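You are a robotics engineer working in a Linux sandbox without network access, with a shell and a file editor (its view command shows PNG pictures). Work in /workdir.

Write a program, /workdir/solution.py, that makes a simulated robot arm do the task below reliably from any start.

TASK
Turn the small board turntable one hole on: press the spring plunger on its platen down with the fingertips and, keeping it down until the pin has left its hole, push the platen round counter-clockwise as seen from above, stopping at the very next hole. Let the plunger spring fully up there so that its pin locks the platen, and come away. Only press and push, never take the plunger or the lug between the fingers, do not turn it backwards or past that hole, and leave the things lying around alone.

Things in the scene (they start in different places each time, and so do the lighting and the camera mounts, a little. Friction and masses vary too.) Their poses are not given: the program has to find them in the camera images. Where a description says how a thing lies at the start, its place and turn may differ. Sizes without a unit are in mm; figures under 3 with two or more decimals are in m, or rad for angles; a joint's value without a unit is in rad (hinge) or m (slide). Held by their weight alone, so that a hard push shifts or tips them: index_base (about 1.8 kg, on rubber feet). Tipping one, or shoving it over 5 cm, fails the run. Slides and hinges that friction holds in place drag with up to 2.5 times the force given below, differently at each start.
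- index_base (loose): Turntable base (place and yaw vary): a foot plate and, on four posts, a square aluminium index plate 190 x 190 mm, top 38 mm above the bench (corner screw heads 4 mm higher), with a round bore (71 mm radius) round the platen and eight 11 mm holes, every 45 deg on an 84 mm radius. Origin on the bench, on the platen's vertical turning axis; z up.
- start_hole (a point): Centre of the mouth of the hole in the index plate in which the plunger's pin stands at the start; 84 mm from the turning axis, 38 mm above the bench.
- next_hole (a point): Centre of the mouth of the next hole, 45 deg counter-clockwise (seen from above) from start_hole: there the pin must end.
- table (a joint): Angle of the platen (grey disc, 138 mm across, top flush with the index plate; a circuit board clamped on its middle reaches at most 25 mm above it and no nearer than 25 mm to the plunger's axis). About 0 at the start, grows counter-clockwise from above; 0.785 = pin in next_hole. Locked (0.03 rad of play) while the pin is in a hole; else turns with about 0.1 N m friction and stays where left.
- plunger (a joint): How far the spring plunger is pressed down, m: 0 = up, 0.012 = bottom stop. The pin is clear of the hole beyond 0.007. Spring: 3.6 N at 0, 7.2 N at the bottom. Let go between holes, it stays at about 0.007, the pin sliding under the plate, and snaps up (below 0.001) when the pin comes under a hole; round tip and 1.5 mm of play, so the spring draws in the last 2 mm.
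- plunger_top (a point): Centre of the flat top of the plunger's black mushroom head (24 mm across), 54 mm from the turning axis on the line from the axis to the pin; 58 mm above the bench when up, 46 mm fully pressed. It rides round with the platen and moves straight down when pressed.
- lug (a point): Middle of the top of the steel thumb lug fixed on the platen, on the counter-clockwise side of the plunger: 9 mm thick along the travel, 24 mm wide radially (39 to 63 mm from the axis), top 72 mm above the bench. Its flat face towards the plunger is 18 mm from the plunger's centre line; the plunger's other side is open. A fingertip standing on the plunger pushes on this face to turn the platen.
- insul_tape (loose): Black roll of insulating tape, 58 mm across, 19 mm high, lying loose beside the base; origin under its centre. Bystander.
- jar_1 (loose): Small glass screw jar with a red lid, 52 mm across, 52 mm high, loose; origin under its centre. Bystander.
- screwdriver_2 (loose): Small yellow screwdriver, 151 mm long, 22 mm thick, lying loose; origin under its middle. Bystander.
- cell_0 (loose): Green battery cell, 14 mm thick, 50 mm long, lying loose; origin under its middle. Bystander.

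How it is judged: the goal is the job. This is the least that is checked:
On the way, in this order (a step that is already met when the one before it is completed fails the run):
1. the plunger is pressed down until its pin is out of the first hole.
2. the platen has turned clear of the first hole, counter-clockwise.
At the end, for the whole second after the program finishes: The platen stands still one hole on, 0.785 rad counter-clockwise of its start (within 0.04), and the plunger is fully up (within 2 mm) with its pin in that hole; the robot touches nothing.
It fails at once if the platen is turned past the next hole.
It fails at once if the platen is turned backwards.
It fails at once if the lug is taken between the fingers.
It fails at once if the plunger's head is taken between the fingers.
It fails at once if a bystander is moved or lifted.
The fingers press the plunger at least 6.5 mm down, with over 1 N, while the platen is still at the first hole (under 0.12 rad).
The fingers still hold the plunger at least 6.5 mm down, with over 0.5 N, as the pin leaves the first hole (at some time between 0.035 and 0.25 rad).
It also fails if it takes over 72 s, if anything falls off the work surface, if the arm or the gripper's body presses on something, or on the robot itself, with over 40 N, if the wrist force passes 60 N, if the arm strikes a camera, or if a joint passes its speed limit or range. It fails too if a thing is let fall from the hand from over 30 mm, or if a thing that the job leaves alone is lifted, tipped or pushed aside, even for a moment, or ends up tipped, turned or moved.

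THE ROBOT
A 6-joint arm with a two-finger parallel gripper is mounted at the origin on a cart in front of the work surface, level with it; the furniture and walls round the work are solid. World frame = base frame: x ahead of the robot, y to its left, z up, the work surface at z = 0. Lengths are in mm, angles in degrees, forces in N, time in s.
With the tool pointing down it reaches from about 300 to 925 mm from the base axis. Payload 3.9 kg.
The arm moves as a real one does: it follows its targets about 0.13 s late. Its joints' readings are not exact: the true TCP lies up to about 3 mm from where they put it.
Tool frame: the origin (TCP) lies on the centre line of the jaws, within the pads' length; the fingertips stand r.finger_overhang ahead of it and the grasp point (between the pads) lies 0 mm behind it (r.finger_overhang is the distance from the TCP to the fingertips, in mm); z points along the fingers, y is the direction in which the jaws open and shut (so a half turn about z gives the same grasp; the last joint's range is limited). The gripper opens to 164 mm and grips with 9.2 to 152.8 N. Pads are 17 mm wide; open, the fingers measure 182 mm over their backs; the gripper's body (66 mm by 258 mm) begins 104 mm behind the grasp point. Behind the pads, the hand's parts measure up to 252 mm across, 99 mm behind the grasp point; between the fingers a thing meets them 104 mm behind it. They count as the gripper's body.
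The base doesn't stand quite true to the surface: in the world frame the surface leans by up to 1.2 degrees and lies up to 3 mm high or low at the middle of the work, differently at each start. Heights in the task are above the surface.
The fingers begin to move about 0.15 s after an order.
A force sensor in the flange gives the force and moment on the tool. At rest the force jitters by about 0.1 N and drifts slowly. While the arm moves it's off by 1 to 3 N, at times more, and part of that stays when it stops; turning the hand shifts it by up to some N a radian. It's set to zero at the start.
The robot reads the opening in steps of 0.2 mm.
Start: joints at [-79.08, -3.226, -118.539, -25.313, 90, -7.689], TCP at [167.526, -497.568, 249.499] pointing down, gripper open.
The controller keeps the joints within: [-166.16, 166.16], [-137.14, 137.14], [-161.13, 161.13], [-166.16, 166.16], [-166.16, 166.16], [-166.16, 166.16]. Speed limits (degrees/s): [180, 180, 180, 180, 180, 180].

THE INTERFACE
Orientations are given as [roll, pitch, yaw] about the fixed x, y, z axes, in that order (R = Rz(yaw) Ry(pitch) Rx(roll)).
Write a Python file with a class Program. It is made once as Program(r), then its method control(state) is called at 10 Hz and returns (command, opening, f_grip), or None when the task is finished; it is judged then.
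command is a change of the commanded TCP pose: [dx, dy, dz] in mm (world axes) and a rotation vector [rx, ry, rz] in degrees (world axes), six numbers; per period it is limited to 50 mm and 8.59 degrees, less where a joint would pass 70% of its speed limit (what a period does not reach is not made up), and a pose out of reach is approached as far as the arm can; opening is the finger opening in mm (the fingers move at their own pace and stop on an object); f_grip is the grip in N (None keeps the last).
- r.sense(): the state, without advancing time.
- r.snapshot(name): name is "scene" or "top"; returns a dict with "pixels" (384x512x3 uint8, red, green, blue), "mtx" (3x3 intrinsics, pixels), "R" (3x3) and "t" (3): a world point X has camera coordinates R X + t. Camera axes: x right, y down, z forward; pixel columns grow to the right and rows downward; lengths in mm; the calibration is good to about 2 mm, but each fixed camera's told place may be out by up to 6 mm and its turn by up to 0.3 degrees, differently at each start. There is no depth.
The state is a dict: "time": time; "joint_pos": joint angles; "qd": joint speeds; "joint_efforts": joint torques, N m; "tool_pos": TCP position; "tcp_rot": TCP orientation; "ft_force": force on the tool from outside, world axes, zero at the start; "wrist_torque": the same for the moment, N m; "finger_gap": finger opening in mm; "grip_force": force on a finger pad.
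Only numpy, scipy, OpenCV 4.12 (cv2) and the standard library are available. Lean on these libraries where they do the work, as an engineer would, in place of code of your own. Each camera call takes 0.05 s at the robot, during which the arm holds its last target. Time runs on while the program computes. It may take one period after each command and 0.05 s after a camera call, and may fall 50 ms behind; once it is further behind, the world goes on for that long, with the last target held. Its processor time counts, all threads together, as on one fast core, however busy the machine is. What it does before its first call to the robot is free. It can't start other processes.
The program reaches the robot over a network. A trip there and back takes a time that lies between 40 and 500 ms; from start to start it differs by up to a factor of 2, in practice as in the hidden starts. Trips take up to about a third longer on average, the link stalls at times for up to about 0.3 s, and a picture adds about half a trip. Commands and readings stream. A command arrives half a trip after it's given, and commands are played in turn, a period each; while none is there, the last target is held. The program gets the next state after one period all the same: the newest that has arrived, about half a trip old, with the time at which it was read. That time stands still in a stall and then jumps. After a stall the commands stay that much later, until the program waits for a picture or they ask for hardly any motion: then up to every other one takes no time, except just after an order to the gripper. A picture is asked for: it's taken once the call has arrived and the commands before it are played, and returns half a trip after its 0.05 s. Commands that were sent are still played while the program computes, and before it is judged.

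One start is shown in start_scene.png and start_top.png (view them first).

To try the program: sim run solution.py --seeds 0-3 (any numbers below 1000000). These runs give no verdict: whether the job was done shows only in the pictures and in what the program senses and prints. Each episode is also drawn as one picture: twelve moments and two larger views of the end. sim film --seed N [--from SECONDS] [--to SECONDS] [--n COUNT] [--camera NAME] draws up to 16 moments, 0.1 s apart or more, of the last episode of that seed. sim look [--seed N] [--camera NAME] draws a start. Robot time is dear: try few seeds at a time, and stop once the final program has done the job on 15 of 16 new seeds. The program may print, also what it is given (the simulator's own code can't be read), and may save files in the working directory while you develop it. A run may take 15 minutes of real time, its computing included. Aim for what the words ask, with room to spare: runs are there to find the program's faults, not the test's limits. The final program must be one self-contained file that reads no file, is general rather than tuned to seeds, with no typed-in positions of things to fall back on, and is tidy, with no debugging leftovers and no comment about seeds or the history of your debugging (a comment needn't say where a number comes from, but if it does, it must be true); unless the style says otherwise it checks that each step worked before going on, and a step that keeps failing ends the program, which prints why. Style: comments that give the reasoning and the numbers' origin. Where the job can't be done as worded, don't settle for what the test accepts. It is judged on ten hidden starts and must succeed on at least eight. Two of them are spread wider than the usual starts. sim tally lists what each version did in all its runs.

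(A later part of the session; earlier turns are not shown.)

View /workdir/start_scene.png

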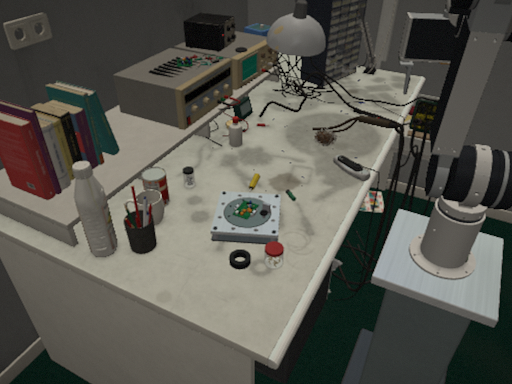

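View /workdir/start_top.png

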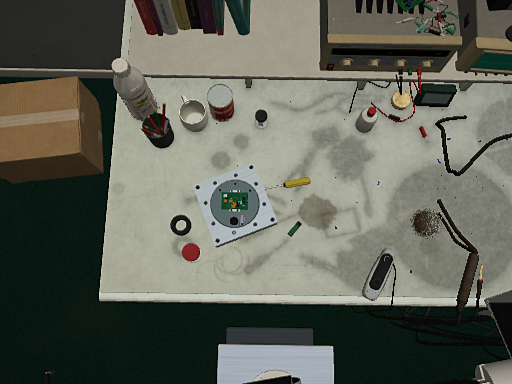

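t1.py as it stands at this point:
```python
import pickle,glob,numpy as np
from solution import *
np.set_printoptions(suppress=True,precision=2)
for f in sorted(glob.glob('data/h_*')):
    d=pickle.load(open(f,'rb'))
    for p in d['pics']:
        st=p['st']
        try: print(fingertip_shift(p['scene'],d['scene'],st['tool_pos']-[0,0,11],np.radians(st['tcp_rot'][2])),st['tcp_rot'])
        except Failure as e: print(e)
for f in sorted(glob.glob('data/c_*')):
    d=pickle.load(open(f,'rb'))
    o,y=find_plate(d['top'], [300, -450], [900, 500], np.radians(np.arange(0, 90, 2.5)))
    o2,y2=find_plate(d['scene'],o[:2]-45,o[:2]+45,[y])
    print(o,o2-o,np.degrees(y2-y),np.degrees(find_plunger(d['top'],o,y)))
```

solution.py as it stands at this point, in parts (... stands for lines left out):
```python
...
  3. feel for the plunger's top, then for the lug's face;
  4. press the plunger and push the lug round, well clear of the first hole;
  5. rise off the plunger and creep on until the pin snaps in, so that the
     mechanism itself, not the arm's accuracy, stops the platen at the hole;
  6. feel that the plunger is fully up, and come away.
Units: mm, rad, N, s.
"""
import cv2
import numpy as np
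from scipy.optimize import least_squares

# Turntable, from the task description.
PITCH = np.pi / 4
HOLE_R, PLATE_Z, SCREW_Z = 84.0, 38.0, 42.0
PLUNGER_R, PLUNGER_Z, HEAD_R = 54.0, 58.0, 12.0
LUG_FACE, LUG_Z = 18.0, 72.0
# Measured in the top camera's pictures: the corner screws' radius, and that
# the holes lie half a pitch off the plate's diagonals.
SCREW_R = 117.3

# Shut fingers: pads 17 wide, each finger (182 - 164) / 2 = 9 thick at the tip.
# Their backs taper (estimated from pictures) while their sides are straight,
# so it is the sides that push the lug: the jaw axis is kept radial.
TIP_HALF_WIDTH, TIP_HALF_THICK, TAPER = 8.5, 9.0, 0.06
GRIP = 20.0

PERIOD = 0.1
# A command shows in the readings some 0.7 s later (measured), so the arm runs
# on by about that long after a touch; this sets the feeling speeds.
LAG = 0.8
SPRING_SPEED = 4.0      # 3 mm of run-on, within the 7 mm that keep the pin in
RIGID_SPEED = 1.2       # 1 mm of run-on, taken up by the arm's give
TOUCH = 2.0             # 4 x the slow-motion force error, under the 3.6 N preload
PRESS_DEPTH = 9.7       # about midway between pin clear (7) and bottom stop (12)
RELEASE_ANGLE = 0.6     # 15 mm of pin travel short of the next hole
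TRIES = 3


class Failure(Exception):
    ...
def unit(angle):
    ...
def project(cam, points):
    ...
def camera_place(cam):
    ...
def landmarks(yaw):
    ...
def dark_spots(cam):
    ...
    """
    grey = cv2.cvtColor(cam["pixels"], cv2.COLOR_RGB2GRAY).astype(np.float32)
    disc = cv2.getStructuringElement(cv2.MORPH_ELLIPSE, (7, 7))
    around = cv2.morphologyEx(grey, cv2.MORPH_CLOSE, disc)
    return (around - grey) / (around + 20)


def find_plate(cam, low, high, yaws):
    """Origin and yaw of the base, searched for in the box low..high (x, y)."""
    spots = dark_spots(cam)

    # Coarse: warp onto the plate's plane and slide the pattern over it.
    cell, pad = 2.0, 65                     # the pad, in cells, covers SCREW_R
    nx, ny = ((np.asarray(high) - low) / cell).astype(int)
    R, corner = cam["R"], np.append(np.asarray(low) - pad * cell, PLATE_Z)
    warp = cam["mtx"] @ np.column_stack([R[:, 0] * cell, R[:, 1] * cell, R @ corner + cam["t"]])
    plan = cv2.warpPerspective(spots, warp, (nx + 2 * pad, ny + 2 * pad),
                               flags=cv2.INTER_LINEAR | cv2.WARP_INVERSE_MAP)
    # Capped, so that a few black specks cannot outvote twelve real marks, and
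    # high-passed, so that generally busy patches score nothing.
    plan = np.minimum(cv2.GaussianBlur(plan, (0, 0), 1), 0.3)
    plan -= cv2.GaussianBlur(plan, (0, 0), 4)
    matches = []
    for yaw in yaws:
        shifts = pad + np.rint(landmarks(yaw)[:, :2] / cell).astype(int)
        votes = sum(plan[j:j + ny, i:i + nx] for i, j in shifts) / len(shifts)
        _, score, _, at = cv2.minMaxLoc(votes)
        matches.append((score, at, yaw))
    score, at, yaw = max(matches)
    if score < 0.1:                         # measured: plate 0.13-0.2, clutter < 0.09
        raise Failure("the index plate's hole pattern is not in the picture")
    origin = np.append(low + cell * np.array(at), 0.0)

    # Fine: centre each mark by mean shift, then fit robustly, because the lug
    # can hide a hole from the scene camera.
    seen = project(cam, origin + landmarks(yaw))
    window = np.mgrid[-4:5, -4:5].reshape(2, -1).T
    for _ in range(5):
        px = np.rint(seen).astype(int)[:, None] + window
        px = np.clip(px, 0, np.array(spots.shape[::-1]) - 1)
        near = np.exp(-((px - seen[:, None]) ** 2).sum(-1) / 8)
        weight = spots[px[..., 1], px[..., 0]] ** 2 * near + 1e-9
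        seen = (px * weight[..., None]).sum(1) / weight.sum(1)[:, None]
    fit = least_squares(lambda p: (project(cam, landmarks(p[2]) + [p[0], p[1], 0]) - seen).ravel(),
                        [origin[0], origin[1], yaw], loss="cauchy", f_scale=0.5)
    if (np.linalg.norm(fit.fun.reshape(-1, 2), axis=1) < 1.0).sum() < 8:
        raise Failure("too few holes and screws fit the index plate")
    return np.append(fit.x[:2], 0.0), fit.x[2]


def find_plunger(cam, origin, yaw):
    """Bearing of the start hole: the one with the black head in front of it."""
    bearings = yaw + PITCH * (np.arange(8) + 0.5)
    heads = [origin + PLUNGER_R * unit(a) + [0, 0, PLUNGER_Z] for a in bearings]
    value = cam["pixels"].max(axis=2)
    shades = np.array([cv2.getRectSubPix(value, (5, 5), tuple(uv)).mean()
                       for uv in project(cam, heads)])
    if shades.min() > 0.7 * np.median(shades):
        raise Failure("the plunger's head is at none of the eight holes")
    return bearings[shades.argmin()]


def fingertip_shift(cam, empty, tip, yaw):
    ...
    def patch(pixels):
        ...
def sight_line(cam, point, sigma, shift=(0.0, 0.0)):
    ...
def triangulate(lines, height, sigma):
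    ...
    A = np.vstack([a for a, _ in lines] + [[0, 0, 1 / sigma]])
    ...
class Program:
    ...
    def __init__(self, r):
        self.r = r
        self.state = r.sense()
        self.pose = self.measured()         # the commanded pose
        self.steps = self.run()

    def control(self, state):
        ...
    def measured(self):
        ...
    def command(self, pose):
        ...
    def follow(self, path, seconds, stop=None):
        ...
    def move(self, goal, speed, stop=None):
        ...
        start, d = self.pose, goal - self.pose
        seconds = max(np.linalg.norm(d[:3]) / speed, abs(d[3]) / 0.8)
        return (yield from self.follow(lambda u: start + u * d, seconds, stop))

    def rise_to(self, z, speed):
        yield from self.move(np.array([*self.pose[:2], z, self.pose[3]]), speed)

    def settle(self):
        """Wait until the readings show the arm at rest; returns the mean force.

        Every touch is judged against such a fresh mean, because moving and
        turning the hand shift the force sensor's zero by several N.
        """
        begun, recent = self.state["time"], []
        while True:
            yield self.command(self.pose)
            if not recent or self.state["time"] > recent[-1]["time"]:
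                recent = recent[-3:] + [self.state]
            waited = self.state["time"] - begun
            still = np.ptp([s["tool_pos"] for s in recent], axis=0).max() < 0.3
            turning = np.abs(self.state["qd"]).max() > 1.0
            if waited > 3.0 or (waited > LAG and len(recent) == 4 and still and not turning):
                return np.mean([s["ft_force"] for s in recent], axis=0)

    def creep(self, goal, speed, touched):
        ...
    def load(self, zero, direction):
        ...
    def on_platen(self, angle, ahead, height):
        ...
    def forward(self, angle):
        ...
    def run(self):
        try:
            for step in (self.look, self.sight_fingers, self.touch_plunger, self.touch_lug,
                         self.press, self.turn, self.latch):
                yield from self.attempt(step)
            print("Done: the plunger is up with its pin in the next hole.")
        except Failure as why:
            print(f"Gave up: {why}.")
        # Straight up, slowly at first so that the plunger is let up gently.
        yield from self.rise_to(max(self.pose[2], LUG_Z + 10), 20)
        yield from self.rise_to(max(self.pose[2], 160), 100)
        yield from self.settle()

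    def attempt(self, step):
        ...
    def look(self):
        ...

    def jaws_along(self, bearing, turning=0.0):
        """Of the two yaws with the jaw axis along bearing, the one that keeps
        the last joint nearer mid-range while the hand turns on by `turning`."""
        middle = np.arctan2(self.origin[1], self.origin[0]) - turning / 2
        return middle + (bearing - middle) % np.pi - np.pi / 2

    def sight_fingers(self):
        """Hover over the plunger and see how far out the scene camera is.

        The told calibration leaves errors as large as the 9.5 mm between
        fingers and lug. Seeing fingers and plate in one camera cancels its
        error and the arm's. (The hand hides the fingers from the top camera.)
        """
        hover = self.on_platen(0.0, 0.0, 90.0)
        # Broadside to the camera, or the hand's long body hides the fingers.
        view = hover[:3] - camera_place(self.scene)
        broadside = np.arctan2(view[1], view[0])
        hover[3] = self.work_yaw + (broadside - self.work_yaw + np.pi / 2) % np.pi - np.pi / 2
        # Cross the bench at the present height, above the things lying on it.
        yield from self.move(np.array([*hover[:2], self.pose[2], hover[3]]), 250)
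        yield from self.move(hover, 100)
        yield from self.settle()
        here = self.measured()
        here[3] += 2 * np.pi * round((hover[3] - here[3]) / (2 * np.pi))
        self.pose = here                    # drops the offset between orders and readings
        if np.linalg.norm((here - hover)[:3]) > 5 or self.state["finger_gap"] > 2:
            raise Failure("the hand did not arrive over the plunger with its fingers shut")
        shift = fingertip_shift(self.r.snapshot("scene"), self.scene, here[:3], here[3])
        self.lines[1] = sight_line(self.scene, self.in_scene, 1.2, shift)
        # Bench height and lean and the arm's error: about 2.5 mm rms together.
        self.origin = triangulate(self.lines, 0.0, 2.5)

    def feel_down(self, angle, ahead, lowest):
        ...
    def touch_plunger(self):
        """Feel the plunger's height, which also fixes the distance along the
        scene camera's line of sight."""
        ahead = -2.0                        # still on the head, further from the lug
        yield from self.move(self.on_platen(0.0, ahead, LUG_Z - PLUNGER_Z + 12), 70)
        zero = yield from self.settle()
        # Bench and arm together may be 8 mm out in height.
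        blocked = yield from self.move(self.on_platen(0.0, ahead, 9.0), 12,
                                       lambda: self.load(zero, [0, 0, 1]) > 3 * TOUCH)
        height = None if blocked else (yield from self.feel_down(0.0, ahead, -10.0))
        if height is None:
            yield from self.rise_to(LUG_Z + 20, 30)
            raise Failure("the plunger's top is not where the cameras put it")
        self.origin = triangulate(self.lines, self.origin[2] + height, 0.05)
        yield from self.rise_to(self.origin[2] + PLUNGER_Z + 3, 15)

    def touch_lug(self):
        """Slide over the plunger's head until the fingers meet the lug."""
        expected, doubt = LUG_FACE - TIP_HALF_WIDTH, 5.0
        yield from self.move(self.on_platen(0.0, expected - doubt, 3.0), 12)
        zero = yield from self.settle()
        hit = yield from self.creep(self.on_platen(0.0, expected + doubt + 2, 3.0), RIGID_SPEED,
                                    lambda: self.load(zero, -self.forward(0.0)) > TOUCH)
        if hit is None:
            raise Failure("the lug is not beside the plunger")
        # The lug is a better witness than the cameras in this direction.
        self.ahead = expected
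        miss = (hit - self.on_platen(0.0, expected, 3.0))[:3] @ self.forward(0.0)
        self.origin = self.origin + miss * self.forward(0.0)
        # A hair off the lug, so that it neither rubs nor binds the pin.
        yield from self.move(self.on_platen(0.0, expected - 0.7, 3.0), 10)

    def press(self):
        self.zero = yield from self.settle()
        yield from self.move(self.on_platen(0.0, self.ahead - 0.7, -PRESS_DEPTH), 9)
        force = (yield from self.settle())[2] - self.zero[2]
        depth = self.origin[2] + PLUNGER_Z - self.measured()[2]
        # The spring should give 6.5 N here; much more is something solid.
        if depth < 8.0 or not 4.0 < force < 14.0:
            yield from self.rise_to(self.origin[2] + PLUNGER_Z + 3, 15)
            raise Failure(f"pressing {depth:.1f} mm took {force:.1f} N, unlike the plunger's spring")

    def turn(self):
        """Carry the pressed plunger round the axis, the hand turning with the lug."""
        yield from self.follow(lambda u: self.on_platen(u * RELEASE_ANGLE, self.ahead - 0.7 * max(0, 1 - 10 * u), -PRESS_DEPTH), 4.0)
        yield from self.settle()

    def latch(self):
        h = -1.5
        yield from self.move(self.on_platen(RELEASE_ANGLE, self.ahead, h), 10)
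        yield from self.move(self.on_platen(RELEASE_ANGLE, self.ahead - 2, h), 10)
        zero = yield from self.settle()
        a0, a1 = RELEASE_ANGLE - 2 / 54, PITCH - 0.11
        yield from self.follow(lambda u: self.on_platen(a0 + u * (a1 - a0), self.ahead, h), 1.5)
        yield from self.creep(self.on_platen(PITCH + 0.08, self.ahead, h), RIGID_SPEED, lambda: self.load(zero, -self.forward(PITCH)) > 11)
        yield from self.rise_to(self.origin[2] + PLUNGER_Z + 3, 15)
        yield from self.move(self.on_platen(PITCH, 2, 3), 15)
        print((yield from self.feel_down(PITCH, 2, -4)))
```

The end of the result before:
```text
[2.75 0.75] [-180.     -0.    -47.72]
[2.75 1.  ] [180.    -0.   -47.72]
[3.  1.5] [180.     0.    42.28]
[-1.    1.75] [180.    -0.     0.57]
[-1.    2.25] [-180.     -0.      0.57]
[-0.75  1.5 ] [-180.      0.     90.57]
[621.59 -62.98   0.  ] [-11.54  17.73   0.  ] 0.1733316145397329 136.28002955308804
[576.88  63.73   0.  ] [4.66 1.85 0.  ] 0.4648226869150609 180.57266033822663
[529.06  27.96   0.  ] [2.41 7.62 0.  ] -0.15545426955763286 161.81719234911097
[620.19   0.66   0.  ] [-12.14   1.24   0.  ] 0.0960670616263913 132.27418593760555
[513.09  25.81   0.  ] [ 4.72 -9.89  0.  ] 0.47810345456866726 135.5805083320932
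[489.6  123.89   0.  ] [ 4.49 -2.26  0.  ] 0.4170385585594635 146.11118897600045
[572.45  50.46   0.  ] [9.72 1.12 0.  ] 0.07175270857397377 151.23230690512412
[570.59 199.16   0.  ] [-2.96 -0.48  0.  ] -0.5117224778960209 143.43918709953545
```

```bash
cd /workdir; cat > mkdev.py <<'E'
s=open('solution.py').read()
s+='''
import pickle,time,os
_P=Program
class Program(_P):
    def __init__(s,r):
        s.log=[];s.name='';super().__init__(r)
    def attempt(s,step):
        s.name=step.__name__
        yield from super().attempt(step)
        print(s.name,'t=%.1f'%s.state['time'],s.origin.round(1))
        s.name='after'
    def control(s,st):
        c=super().control(st)
        s.log.append((s.name,dict(st),s.pose.copy(),getattr(s,'origin',None)))
        if c is None:
            fn='/workdir/data/r_%d.pkl'%time.time_ns();print(fn,np.degrees(s.bearing).round(1))
            pickle.dump(dict(log=s.log,bearing=s.bearing,wy=s.work_yaw,scene=s.scene,top=s.top,end=s.r.snapshot('scene')),open(fn,'wb'))
        return c
'''
open('dev.py','w').write(s)
E
cat > plot.py <<'E'
import pickle,glob,sys,cv2,numpy as np
fs=sorted(glob.glob('data/r_*'))[-int(sys.argv[1]):]
ims=[]
for f in fs:
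    d=pickle.load(open(f,'rb'));L=[l for l in d['log'] if l[0] not in('look','sight_fingers')]
    o=L[-1][3];t=np.array([l[1]['time'] for l in L]);P=np.array([l[1]['tool_pos'] for l in L])-o-[0,0,69]
    F=np.array([l[1]['ft_force'] for l in L]);i0=next(i for i,l in enumerate(L) if l[0]=='touch_lug')+15;F=F-F[i0-3:i0].mean(0)
    a=np.arctan2(P[:,1],P[:,0])-np.arctan2(9.5,54);ang=(a-d['bearing']+np.pi)%(2*np.pi)-np.pi
    Ft=-(-np.sin(a)*F[:,0]+np.cos(a)*F[:,1]);Fr=np.cos(a)*F[:,0]+np.sin(a)*F[:,1]
    im=np.full((420,1800,3),255,np.uint8);X=lambda t_:(t_-t[0])/(t[-1]-t[0])*1760+30;Y=lambda v:270-v*12
    for v in range(-10,21,5): cv2.line(im,(0,int(Y(v))),(1800,int(Y(v))),(210,)*3);cv2.putText(im,str(v),(0,int(Y(v))),0,.4,(0,0,0))
    for s in range(int(t[0])+1,int(t[-1])+1): cv2.line(im,(int(X(s)),0),(int(X(s)),420),(235,)*3);cv2.putText(im,str(s),(int(X(s)),415),0,.35,(0,0,0))
    for v,c in((Ft,(0,0,255)),(Fr,(0,170,0)),(F[:,2],(255,0,0)),(P[:,2],(0,0,0)),(ang*54,(200,0,200)),((ang-np.pi/4)*54,(200,0,200))):
        cv2.polylines(im,[np.c_[X(t),np.clip(Y(v),-5,430)].astype(np.int32)],False,c,1,cv2.LINE_AA)
    for i in range(1,len(L)):
        if L[i][0]!=L[i-1][0]: cv2.putText(im,L[i][0],(int(X(t[i])),12),0,.45,(0,0,0))
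    ims.append(im)
cv2.imwrite('z.png',np.vstack(ims))
E
python mkdev.py; sim run dev.py --seeds 0-1; python plot.py 2
```

View /workdir/z.png

```text
seed 0: ran (53.9 s)
  peaks (forces smoothed over 0.04 s; joint_speed as a share of its limit): {'wrist_N': 7.71, 'joint_speed': 0.37}
  printed:
    look t=0.0 [ 6.148e+02 -2.000e-01 -2.000e-01]
    sight_fingers t=7.3 [ 6.193e+02  6.000e-01 -1.000e-01]
    touch_plunger t=15.0 [616.5   5.5   4.5]
    touch_lug t=23.0 [615.3   4.4   4.5]
    press t=26.6 [615.3   4.4   4.5]
    turn t=31.4 [615.3   4.4   4.5]
    -0.5418307659227608
    latch t=48.8 [615.3   4.4   4.5]
    Done: the plunger is up with its pin in the next hole.
    /workdir/data/r_1799223587372424382.pkl 132.3
seed 1: ran (52.12 s)
  peaks (forces smoothed over 0.04 s; joint_speed as a share of its limit): {'wrist_N': 16.2, 'joint_speed': 0.29}
  printed:
    look t=0.0 [ 5.792e+02  6.470e+01 -1.000e-01]
    sight_fingers t=5.3 [581.1  59.6   1.3]
    touch_plunger t=13.1 [580.7  60.4   2. ]
    touch_lug t=22.9 [580.7  56.5   2. ]
    press t=26.3 [580.7  56.5   2. ]
    turn t=31.2 [580.7  56.5   2. ]
    -0.1941546401641645
    latch t=47.1 [580.7  56.5   2. ]
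    Done: the plunger is up with its pin in the next hole.
    /workdir/data/r_1799223583715183282.pkl 180.6
seed 0 drawn, picture: /workdir/pics/film_12_0.png
seed 1 drawn, picture: /workdir/pics/film_12_1.png
2 run
```

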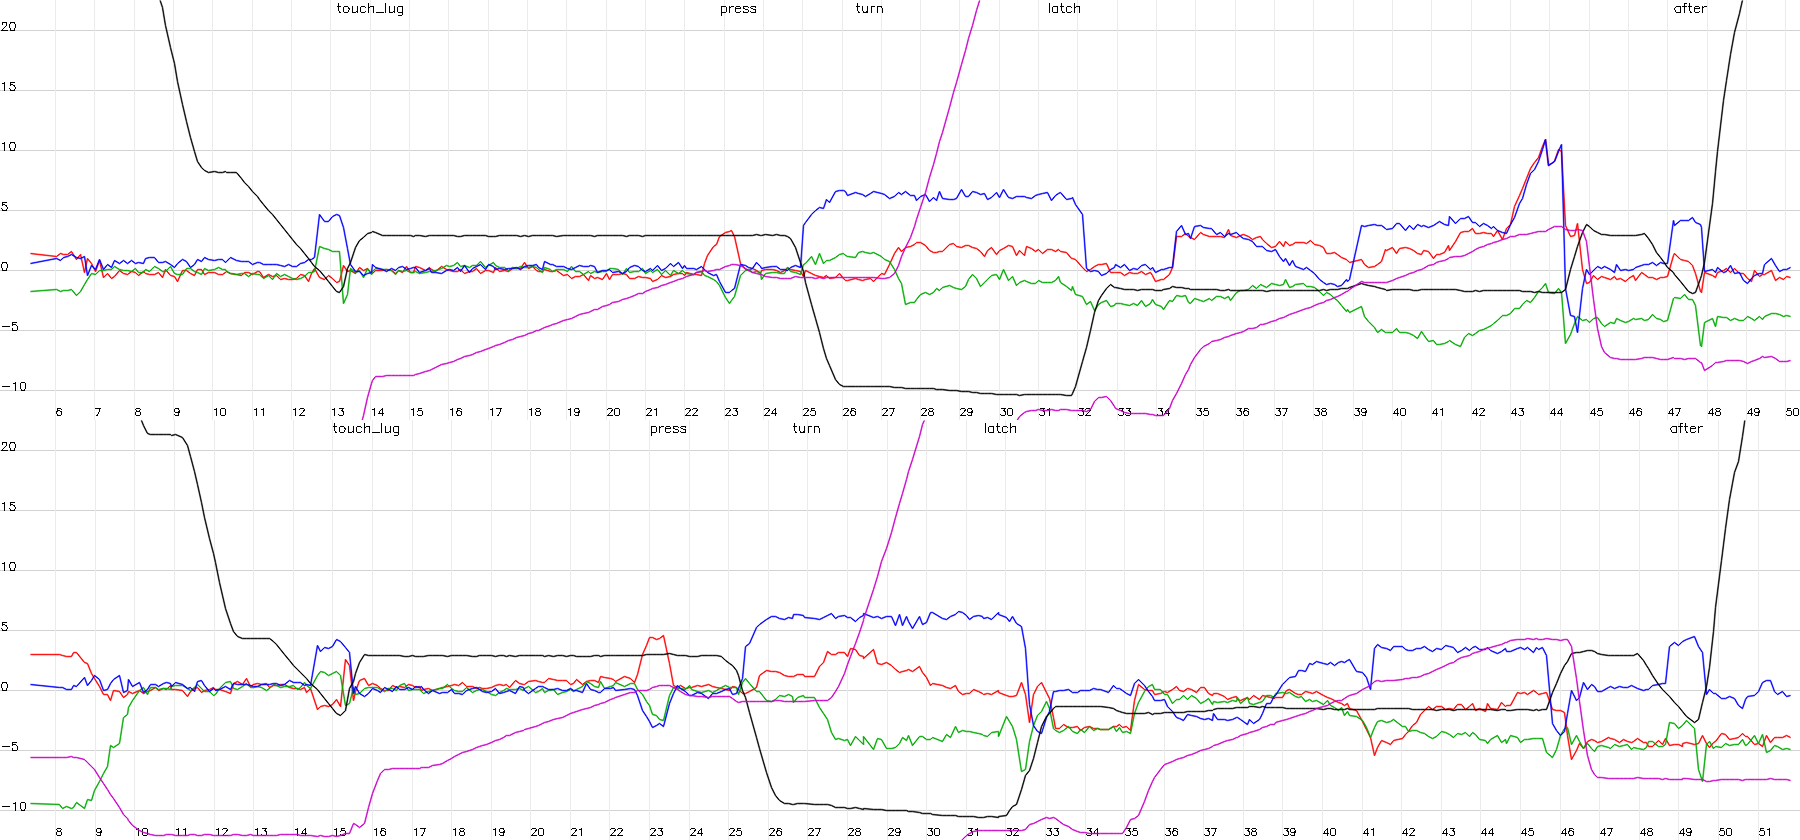

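```bash
cd /workdir; cat > t2.py <<'E'
import pickle,glob,numpy as np,cv2
import solution as S
from solution import *
np.set_printoptions(suppress=True,precision=2,linewidth=200)
S.SCREW_Z=40
tiles=[]
for f in sorted(glob.glob('data/c_*')):
    d=pickle.load(open(f,'rb'))
    o,y=find_plate(d['top'], [300, -450], [900, 500], np.radians(np.arange(0, 90, 2.5)))
    ls=S.least_squares;res=[]
    def spy(*a,**k):
        r=ls(*a,**k);res.append(r.fun.reshape(-1,2));return r
    S.least_squares=spy
    o2,y2=find_plate(d['scene'],o[:2]-45,o[:2]+45,[y]);S.least_squares=ls
    r=res[0];print(np.median(r[:8],0),np.median(r[8:],0),np.linalg.norm(r,axis=1))
    c=d['scene'];u,v=project(c,o2+[0,0,38]).astype(int)
    im=cv2.resize(c['pixels'][v-30:v+30,u-45:u+45,::-1],None,fx=10,fy=10,interpolation=cv2.INTER_CUBIC)
    a=np.linspace(0,6.28,40)
    for p in project(c,np.vstack([o2+landmarks(y2),o2+np.c_[70*np.cos(a),70*np.sin(a),38+0*a]])): cv2.circle(im,tuple(np.rint((p-[u-45,v-30]+.5)*10-.5).astype(int).tolist()),2,(0,0,255),-1)
    tiles.append(im)
cv2.imwrite('z.png',np.vstack([np.hstack(tiles[:2]),np.hstack(tiles[2:4])]))
for f in sorted(glob.glob('data/r_*')):
    L=pickle.load(open(f,'rb'))['log'];o=L[-1][3]
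    k=[l for l in L if l[0]=='latch'][3:16]
    print([(round(l[1]['tool_pos'][2]-69-o[2],1).item(),round(l[1]['ft_force'][2],1).item()) for l in k])
E
python t2.py
```

View /workdir/z.png

```text
[ 0.12 -0.06] [-0.28 -0.09] [0.31 0.09 1.29 0.13 4.39 5.43 0.45 0.07 0.88 0.33 0.75 0.67]
[-0.08 -0.08] [0.01 0.  ] [0.22 0.07 0.39 0.35 0.4  0.2  1.   0.56 0.09 0.48 0.1  0.71]
[-0.04  0.04] [ 0.06 -0.02] [0.34 0.36 0.19 0.19 0.37 0.41 0.27 0.4  0.23 0.38 0.41 0.49]
[-0.   -0.04] [-0.03 -0.07] [0.35 0.37 0.06 0.16 0.59 4.39 0.36 0.18 0.64 0.19 0.54 0.05]
[-0.04 -0.1 ] [-0.02  0.11] [0.32 0.22 0.31 0.43 0.28 3.89 0.27 0.41 0.16 0.67 0.3  0.71]
[-0.07 -0.01] [0.11 0.05] [0.19 0.44 0.17 0.32 0.33 0.38 0.3  0.13 0.51 0.17 0.38 0.35]
[-0.08  0.  ] [ 0.07 -0.03] [0.18 0.5  0.2  0.09 0.17 0.41 0.26 0.18 0.36 0.43 0.1  0.46]
[-0.05 -0.03] [0.07 0.06] [0.19 0.32 0.25 0.37 0.32 0.41 0.47 0.23 0.5  0.35 0.31 0.4 ]
[(-10.4, 6.3), (-10.4, 6.3), (-10.4, 5.8), (-10.5, 5.9), (-10.3, 6.0), (-9.7, 5.4), (-7.6, 4.5), (-6.5, 0.0), (-5.1, -0.2), (-3.5, -0.1), (-2.6, -0.2), (-2.1, -0.6), (-1.5, -0.4)]
[(-10.6, 6.3), (-10.6, 6.1), (-10.4, 5.9), (-10.1, 5.5), (-9.7, 6.0), (-9.5, 5.4), (-8.3, 5.1), (-7.1, 3.3), (-6.7, -1.4), (-5.7, -3.1), (-4.4, -3.6), (-3.1, -3.8), (-2.2, -2.5)]
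```

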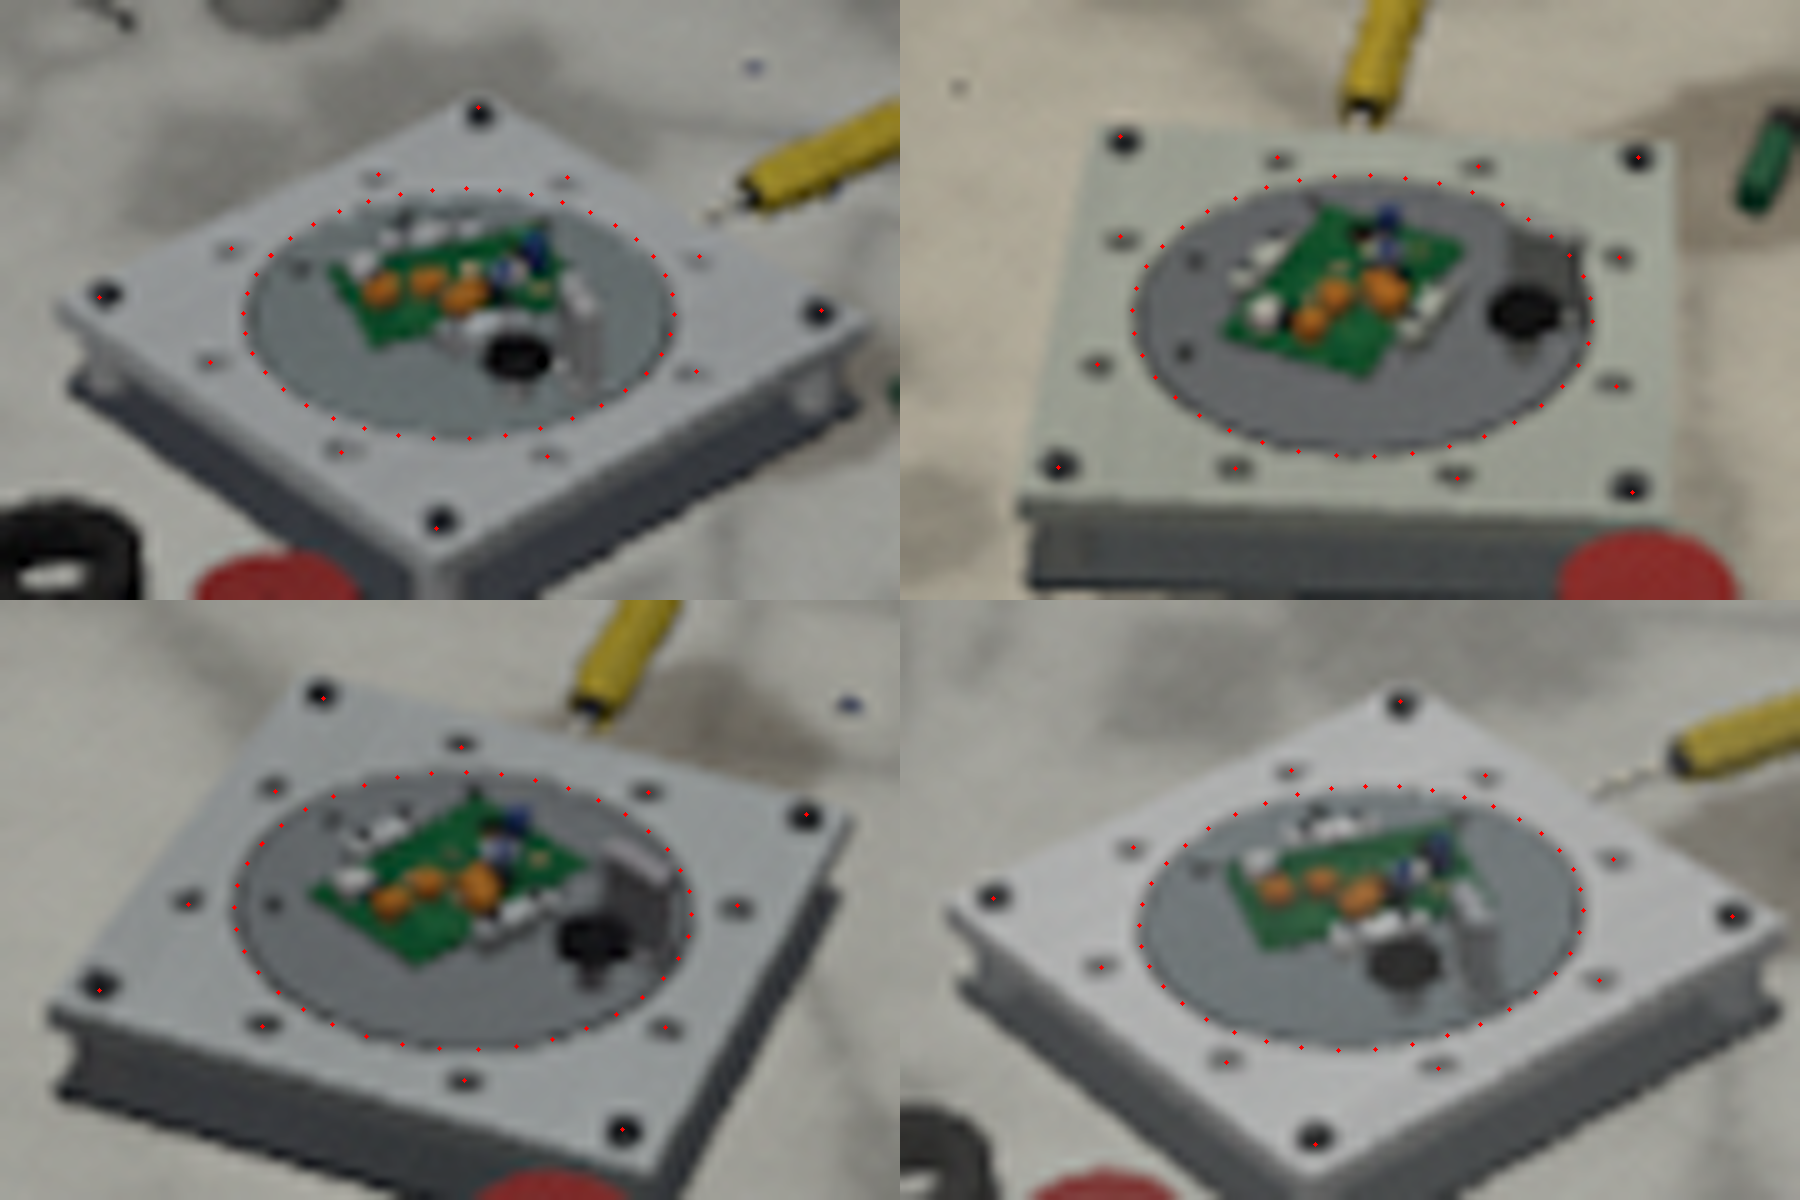

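```bash
cd /workdir; python - <<'E'
s=open('solution.py').read()
def rep(a,b):
    global s
    assert s.count(a)==1,a
    s=s.replace(a,b)
rep("import cv2\n","from itertools import cycle\n\nimport cv2\n")
rep("HOLE_R, PLATE_Z, SCREW_Z = 84.0, 38.0, 42.0\nPLUNGER_R, PLUNGER_Z, HEAD_R = 54.0, 58.0, 12.0",
    "HOLE_R, PLATE_Z = 84.0, 38.0\nSCREW_Z = 40.0          # middle of the 4 mm heads\nPLUNGER_R, PLUNGER_Z = 54.0, 58.0")
rep("""GRIP = 20.0
""","""AT_LUG = LUG_FACE - TIP_HALF_WIDTH      # tips' lead on the plunger's centre
GRIP = 20.0             # just enough to keep the fingers shut
""")
a=s.index("RIGID_SPEED = 1.2");b=s.index("TRIES = 3")
s=s[:a]+"""RIGID_SPEED = 1.5       # 1.2 mm of run-on; the arm gives about 1 mm per 6 N (measured)
TOUCH = 2.5             # over the 1 N drift seen in slow moves, under the 3.6 N preload
# Friction of up to 2.5 x 0.1 N m is 4.6 N at the plunger's radius; with the
# pin rubbing under the plate, allow 6 N. More than this is the pin's stop.
LOCKED = 8.5
PRESS_DEPTH = 9.5       # midway between pin clear (7) and bottom stop (12)
# The plunger is held until the pin is 50 mm from the first hole and still
# 15 mm from the next, several times the error left after the touches.
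RELEASE_ANGLE = 0.6
CLEAR = 3.0             # fingertips' height when passing over the raised plunger
"""+s[b:]
rep("def find_plate(cam, low, high, yaws):\n    \"\"\"Origin and yaw of the base, searched for in the box low..high (x, y).\"\"\"",
    "def find_plate(cam, low, high, yaws):\n    \"\"\"Origin and yaw of the base, searched for in the box low..high (x, y).\"\"\"")
rep("if score < 0.1:                         # measured: plate 0.13-0.2, clutter < 0.09","if score < 0.08:                        # the plate scores 0.13 to 0.2 (measured)")
a=s.index("    # Fine: centre");b=s.index("def find_plunger")
s=s[:a]+'''    # Fine: centre each mark by mean shift, then fit robustly, because seen
    # obliquely a hole may be faint or behind the lug. The scale is left free
    # so that an error in the camera's distance does not pull the centre.
    seen = project(cam, origin + landmarks(yaw))
    window = np.mgrid[-3:4, -3:4].reshape(2, -1).T
    for _ in range(3):
        px = np.rint(seen).astype(int)[:, None] + window
        px = np.clip(px, 0, np.array(spots.shape[::-1]) - 1)
        near = np.exp(-((px - seen[:, None]) ** 2).sum(-1) / 5)
        weight = spots[px[..., 1], px[..., 0]] ** 2 * near + 1e-9
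        seen = (px * weight[..., None]).sum(1) / weight.sum(1)[:, None]

    def misfit(p):
        x, y, turn, scale = p
        return (project(cam, landmarks(turn) * [scale, scale, 1] + [x, y, 0]) - seen).ravel()

    fit = least_squares(misfit, [origin[0], origin[1], yaw, 1.0], loss="cauchy", f_scale=0.5)
    if (np.linalg.norm(fit.fun.reshape(-1, 2), axis=1) < 1.0).sum() < 7:
        raise Failure("too few holes and screws fit the index plate")
    return np.append(fit.x[:2], 0.0), fit.x[2]


'''+s[b:]
rep("""        self.steps = self.run()
""","""        # A retry sees the fingers against another piece of background.
        self.hover_heights = cycle((90.0, 130.0, 60.0))
        self.steps = self.run()
""")
rep("hover = self.on_platen(0.0, 0.0, 90.0)","hover = self.on_platen(0.0, 0.0, next(self.hover_heights))")
rep("""            for step in (self.look, self.sight_fingers, self.touch_plunger, self.touch_lug,
                         self.press, self.turn, self.latch):
                yield from self.attempt(step)
""","""            for step in (self.look, self.find_top, self.touch_lug, self.press):
                yield from self.attempt(step)
            yield from self.turn()          # no retry: that would mean going back
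            yield from self.attempt(self.latch)
""")
rep("""    def sight_fingers(self):""","""    def find_top(self):
        yield from self.sight_fingers()
        yield from self.touch_plunger()

    def sight_fingers(self):""")
rep("""        yield from self.rise_to(self.origin[2] + PLUNGER_Z + 3, 15)

    def touch_lug""","""        yield from self.rise_off_plunger()

    def touch_lug""")
rep("""    def settle(self):""","""    def rise_off_plunger(self):
        yield from self.rise_to(self.origin[2] + PLUNGER_Z + CLEAR, 15)

    def settle(self):""")
s=s[:s.index("    def touch_lug")]+'''    def touch_lug(self):
        """Slide over the plunger's head until the fingers meet the lug.

        It is only ever touched in the forward direction.
        """
        doubt, forward = 6.0, self.forward(0.0)
        yield from self.move(self.on_platen(0.0, AT_LUG - doubt, CLEAR), 12)
        zero = yield from self.settle()
        hit = yield from self.creep(self.on_platen(0.0, AT_LUG + doubt + 2, CLEAR), RIGID_SPEED,
                                    lambda: self.load(zero, -forward) > TOUCH)
        if hit is None:
            raise Failure("the lug is not beside the plunger")
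        # The lug is a better witness than the cameras in this direction.
        miss = (hit - self.on_platen(0.0, AT_LUG, CLEAR))[:3] @ forward
        self.origin = self.origin + miss * forward
        # A hair off the lug, so that it neither rubs nor binds the pin.
        yield from self.move(self.on_platen(0.0, AT_LUG - 0.7, CLEAR), 10)

    def press(self):
        self.unloaded = yield from self.settle()
        yield from self.rise_to(self.origin[2] + PLUNGER_Z - PRESS_DEPTH, 9)
        force = (yield from self.settle())[2] - self.unloaded[2]
        depth = self.origin[2] + PLUNGER_Z - self.measured()[2]
        # The spring should give 6.5 N here; twice that is something solid.
        if depth < 8.0 or not 4.0 < force < 13.0:
            yield from self.rise_off_plunger()
            raise Failure(f"pressing {depth:.1f} mm took {force:.1f} N, unlike the plunger's spring")

    def turn(self):
        """Carry the pressed plunger round the axis, the hand turning with the lug."""
        def path(u):
            gap = 0.7 * max(0.0, 1 - 10 * u)
            return self.on_platen(u * RELEASE_ANGLE, AT_LUG - gap, -PRESS_DEPTH)

        def jammed():
            # Turning the hand shifts the sensor's zero by 6.5 N/rad (measured).
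            angle = self.pose[3] - self.work_yaw
            return self.load(self.unloaded, -self.forward(angle)) > LOCKED + 6.5 * angle

        if (yield from self.follow(path, 4.5, jammed)):
            raise Failure("the platen will not turn with the plunger pressed")
        if (yield from self.settle())[2] - self.unloaded[2] < TOUCH / 2:
            raise Failure("the fingers slipped off the plunger while turning")
        self.angle = RELEASE_ANGLE

    def latch(self):
        """Let the plunger go and push the lug on until the pin snaps in.

        The tips wait 1.5 mm below the plunger's full height: the pin can rise
        5.5 mm, enough to lock, and the head then taps them with about 4 N.
        """
        wait, back = -1.5, 2.0 / PLUNGER_R
        # Rise before backing off, or the tips would drag the platen backwards.
        yield from self.rise_to(self.origin[2] + PLUNGER_Z + wait, 10)
        yield from self.move(self.on_platen(self.angle - back, AT_LUG, wait), 10)
        zero = yield from self.settle()

        def push():
            return self.load(zero, -self.forward(PITCH))

        def snapped():
            # Friction on the lug lifts too, by up to 1.2 x the push (measured),
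            # but the push fades as the spring draws the pin in.
            return self.load(zero, [0, 0, 1]) > max(TOUCH, 1.2 * push() + 1.5)

        # The search ends 8 mm past the calculated hole; the pin stops it sooner.
        # Over so short an arc the chord is within 0.8 mm of the circle.
        hit = yield from self.creep(self.on_platen(PITCH + 8.0 / PLUNGER_R, AT_LUG, wait),
                                    RIGID_SPEED, lambda: snapped() or push() > LOCKED)
        if hit is None:
            raise Failure("the pin found no hole")
        # The stop is about 4 mm beyond the snap (measured); end between the
        # two, in the middle of the pin's play, with the lug unloaded.
        self.angle = hit[3] - self.work_yaw
        self.angle = (self.angle + np.pi) % (2 * np.pi) - np.pi
        self.hit = hit, snapped()
        self.angle += (2.0 if snapped() else -1.5) / PLUNGER_R
        yield from self.move(self.on_platen(self.angle, AT_LUG, wait), 3)
        yield from self.rise_off_plunger()

        # Only in a hole can the plunger stand at full height; else it is 7 mm down.
        yield from self.move(self.on_platen(self.angle, AT_LUG - 4.0, CLEAR), 12)
        height = yield from self.feel_down(self.angle, AT_LUG - 4.0, -3.0)
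        self.hh = height
        yield from self.rise_off_plunger()
        if height is None or height < -2.0:
            raise Failure("the plunger has not sprung fully up")
'''
open('solution.py','w').write(s)
m=open('mkdev.py').read()
m=m.replace("s.name='after'","s.name='after'\n        if step.__name__=='latch': print('end angle mm',round((s.angle-PITCH)*54,1),s.hit[1],'top',round(s.hh,2))").replace("s.origin.round(1)","s.origin.round(1).tolist()").replace("def control(s,st):","def turn(s):\n        s.name='turn';yield from super().turn()\n    def control(s,st):")
open('mkdev.py','w').write(m)
p=open('plot.py').read().replace("not in('look','sight_fingers')]","not in('look',)][50:]");open('plot.py','w').write(p)
E
python t1.py | tail -8; python mkdev.py; sim run dev.py --seeds 2-5; python plot.py 4
```

View /workdir/z.png

```text
[621.82 -63.04   0.  ] [-12.01  18.61   0.  ] -0.1230694555251258 136.22391552706551
[577.   63.6   0. ] [4.65 1.54 0.  ] 0.4796171370904799 180.55550602221632
[529.2   27.82   0.  ] [2.7 6.8 0. ] -0.2844170272842298 161.83399194560505
[620.33   0.48   0.  ] [-12.     0.95   0.  ] 0.06636766825304354 132.28336222270795
[513.26  25.7    0.  ] [  5.03 -10.88   0.  ] 0.6194820666121756 135.5649810247044
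[489.77 123.96   0.  ] [ 4.67 -3.04  0.  ] 0.4506319238185174 146.06889950089305
[572.7   50.44   0.  ] [9.95 0.2  0.  ] 0.23489293545142637 151.18519287624443
[570.81 199.25   0.  ] [-2.73 -1.2   0.  ] -0.5838378800239432 143.478765009333
seed 2: ran (50.18 s)
  peaks (forces smoothed over 0.04 s; joint_speed as a share of its limit): {'wrist_N': 8.68, 'joint_speed': 0.36}
  printed:
    look t=0.0 [618.6, -59.0, -1.2]
    find_top t=15.6 [618.1, -62.2, 0.4]
    touch_lug t=23.2 [616.6, -63.8, 0.4]
    press t=26.5 [616.6, -63.8, 0.4]
    latch t=45.4 [616.6, -63.8, 0.4]
    end angle mm 0.0 True top -0.88
    Done: the plunger is up with its pin in the next hole.
    /workdir/data/r_1799223813550622281.pkl 136.2
seed 3: ran (47.64 s)
  peaks (forces smoothed over 0.04 s; joint_speed as a share of its limit): {'wrist_N': 8.5, 'joint_speed': 0.33}
  printed:
    look t=0.0 [531.2, 30.0, -0.4]
    find_top t=13.8 [530.5, 33.5, -1.8]
    touch_lug t=20.7 [530.3, 33.0, -1.8]
    press t=24.1 [530.3, 33.0, -1.8]
    latch t=42.5 [530.3, 33.0, -1.8]
    end angle mm -0.9 True top -0.39
    Done: the plunger is up with its pin in the next hole.
    /workdir/data/r_1799223807830079688.pkl 161.8
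seed 4: ran (49.29 s)
  peaks (forces smoothed over 0.04 s; joint_speed as a share of its limit): {'wrist_N': 7.56, 'joint_speed': 0.36}
  printed:
    look t=0.0 [514.6, 23.1, 0.7]
    find_top t=14.2 [517.3, 26.5, 5.3]
    touch_lug t=21.6 [516.0, 25.2, 5.3]
    press t=24.8 [516.0, 25.2, 5.3]
    latch t=44.7 [516.0, 25.2, 5.3]
    end angle mm 2.4 True top 0.56
    Done: the plunger is up with its pin in the next hole.
    /workdir/data/r_1799223810682315899.pkl 135.6
seed 5: ran (49.01 s)
  peaks (forces smoothed over 0.04 s; joint_speed as a share of its limit): {'wrist_N': 7.62, 'joint_speed': 0.36}
  printed:
    look t=0.0 [491.7, 123.4, 0.3]
    find_top t=14.3 [489.0, 127.3, 2.5]
    touch_lug t=21.6 [487.9, 125.7, 2.5]
    press t=24.9 [487.9, 125.7, 2.5]
    latch t=44.4 [487.9, 125.7, 2.5]
    end angle mm 1.4 True top -0.97
    Done: the plunger is up with its pin in the next hole.
    /workdir/data/r_1799223809098088595.pkl 146.1
seed 2 drawn, picture: /workdir/pics/film_16_2.png
seed 3 drawn, picture: /workdir/pics/film_16_3.png
seed 4 drawn, picture: /workdir/pics/film_16_4.png
seed 5 drawn, picture: /workdir/pics/film_16_5.png
4 run
```

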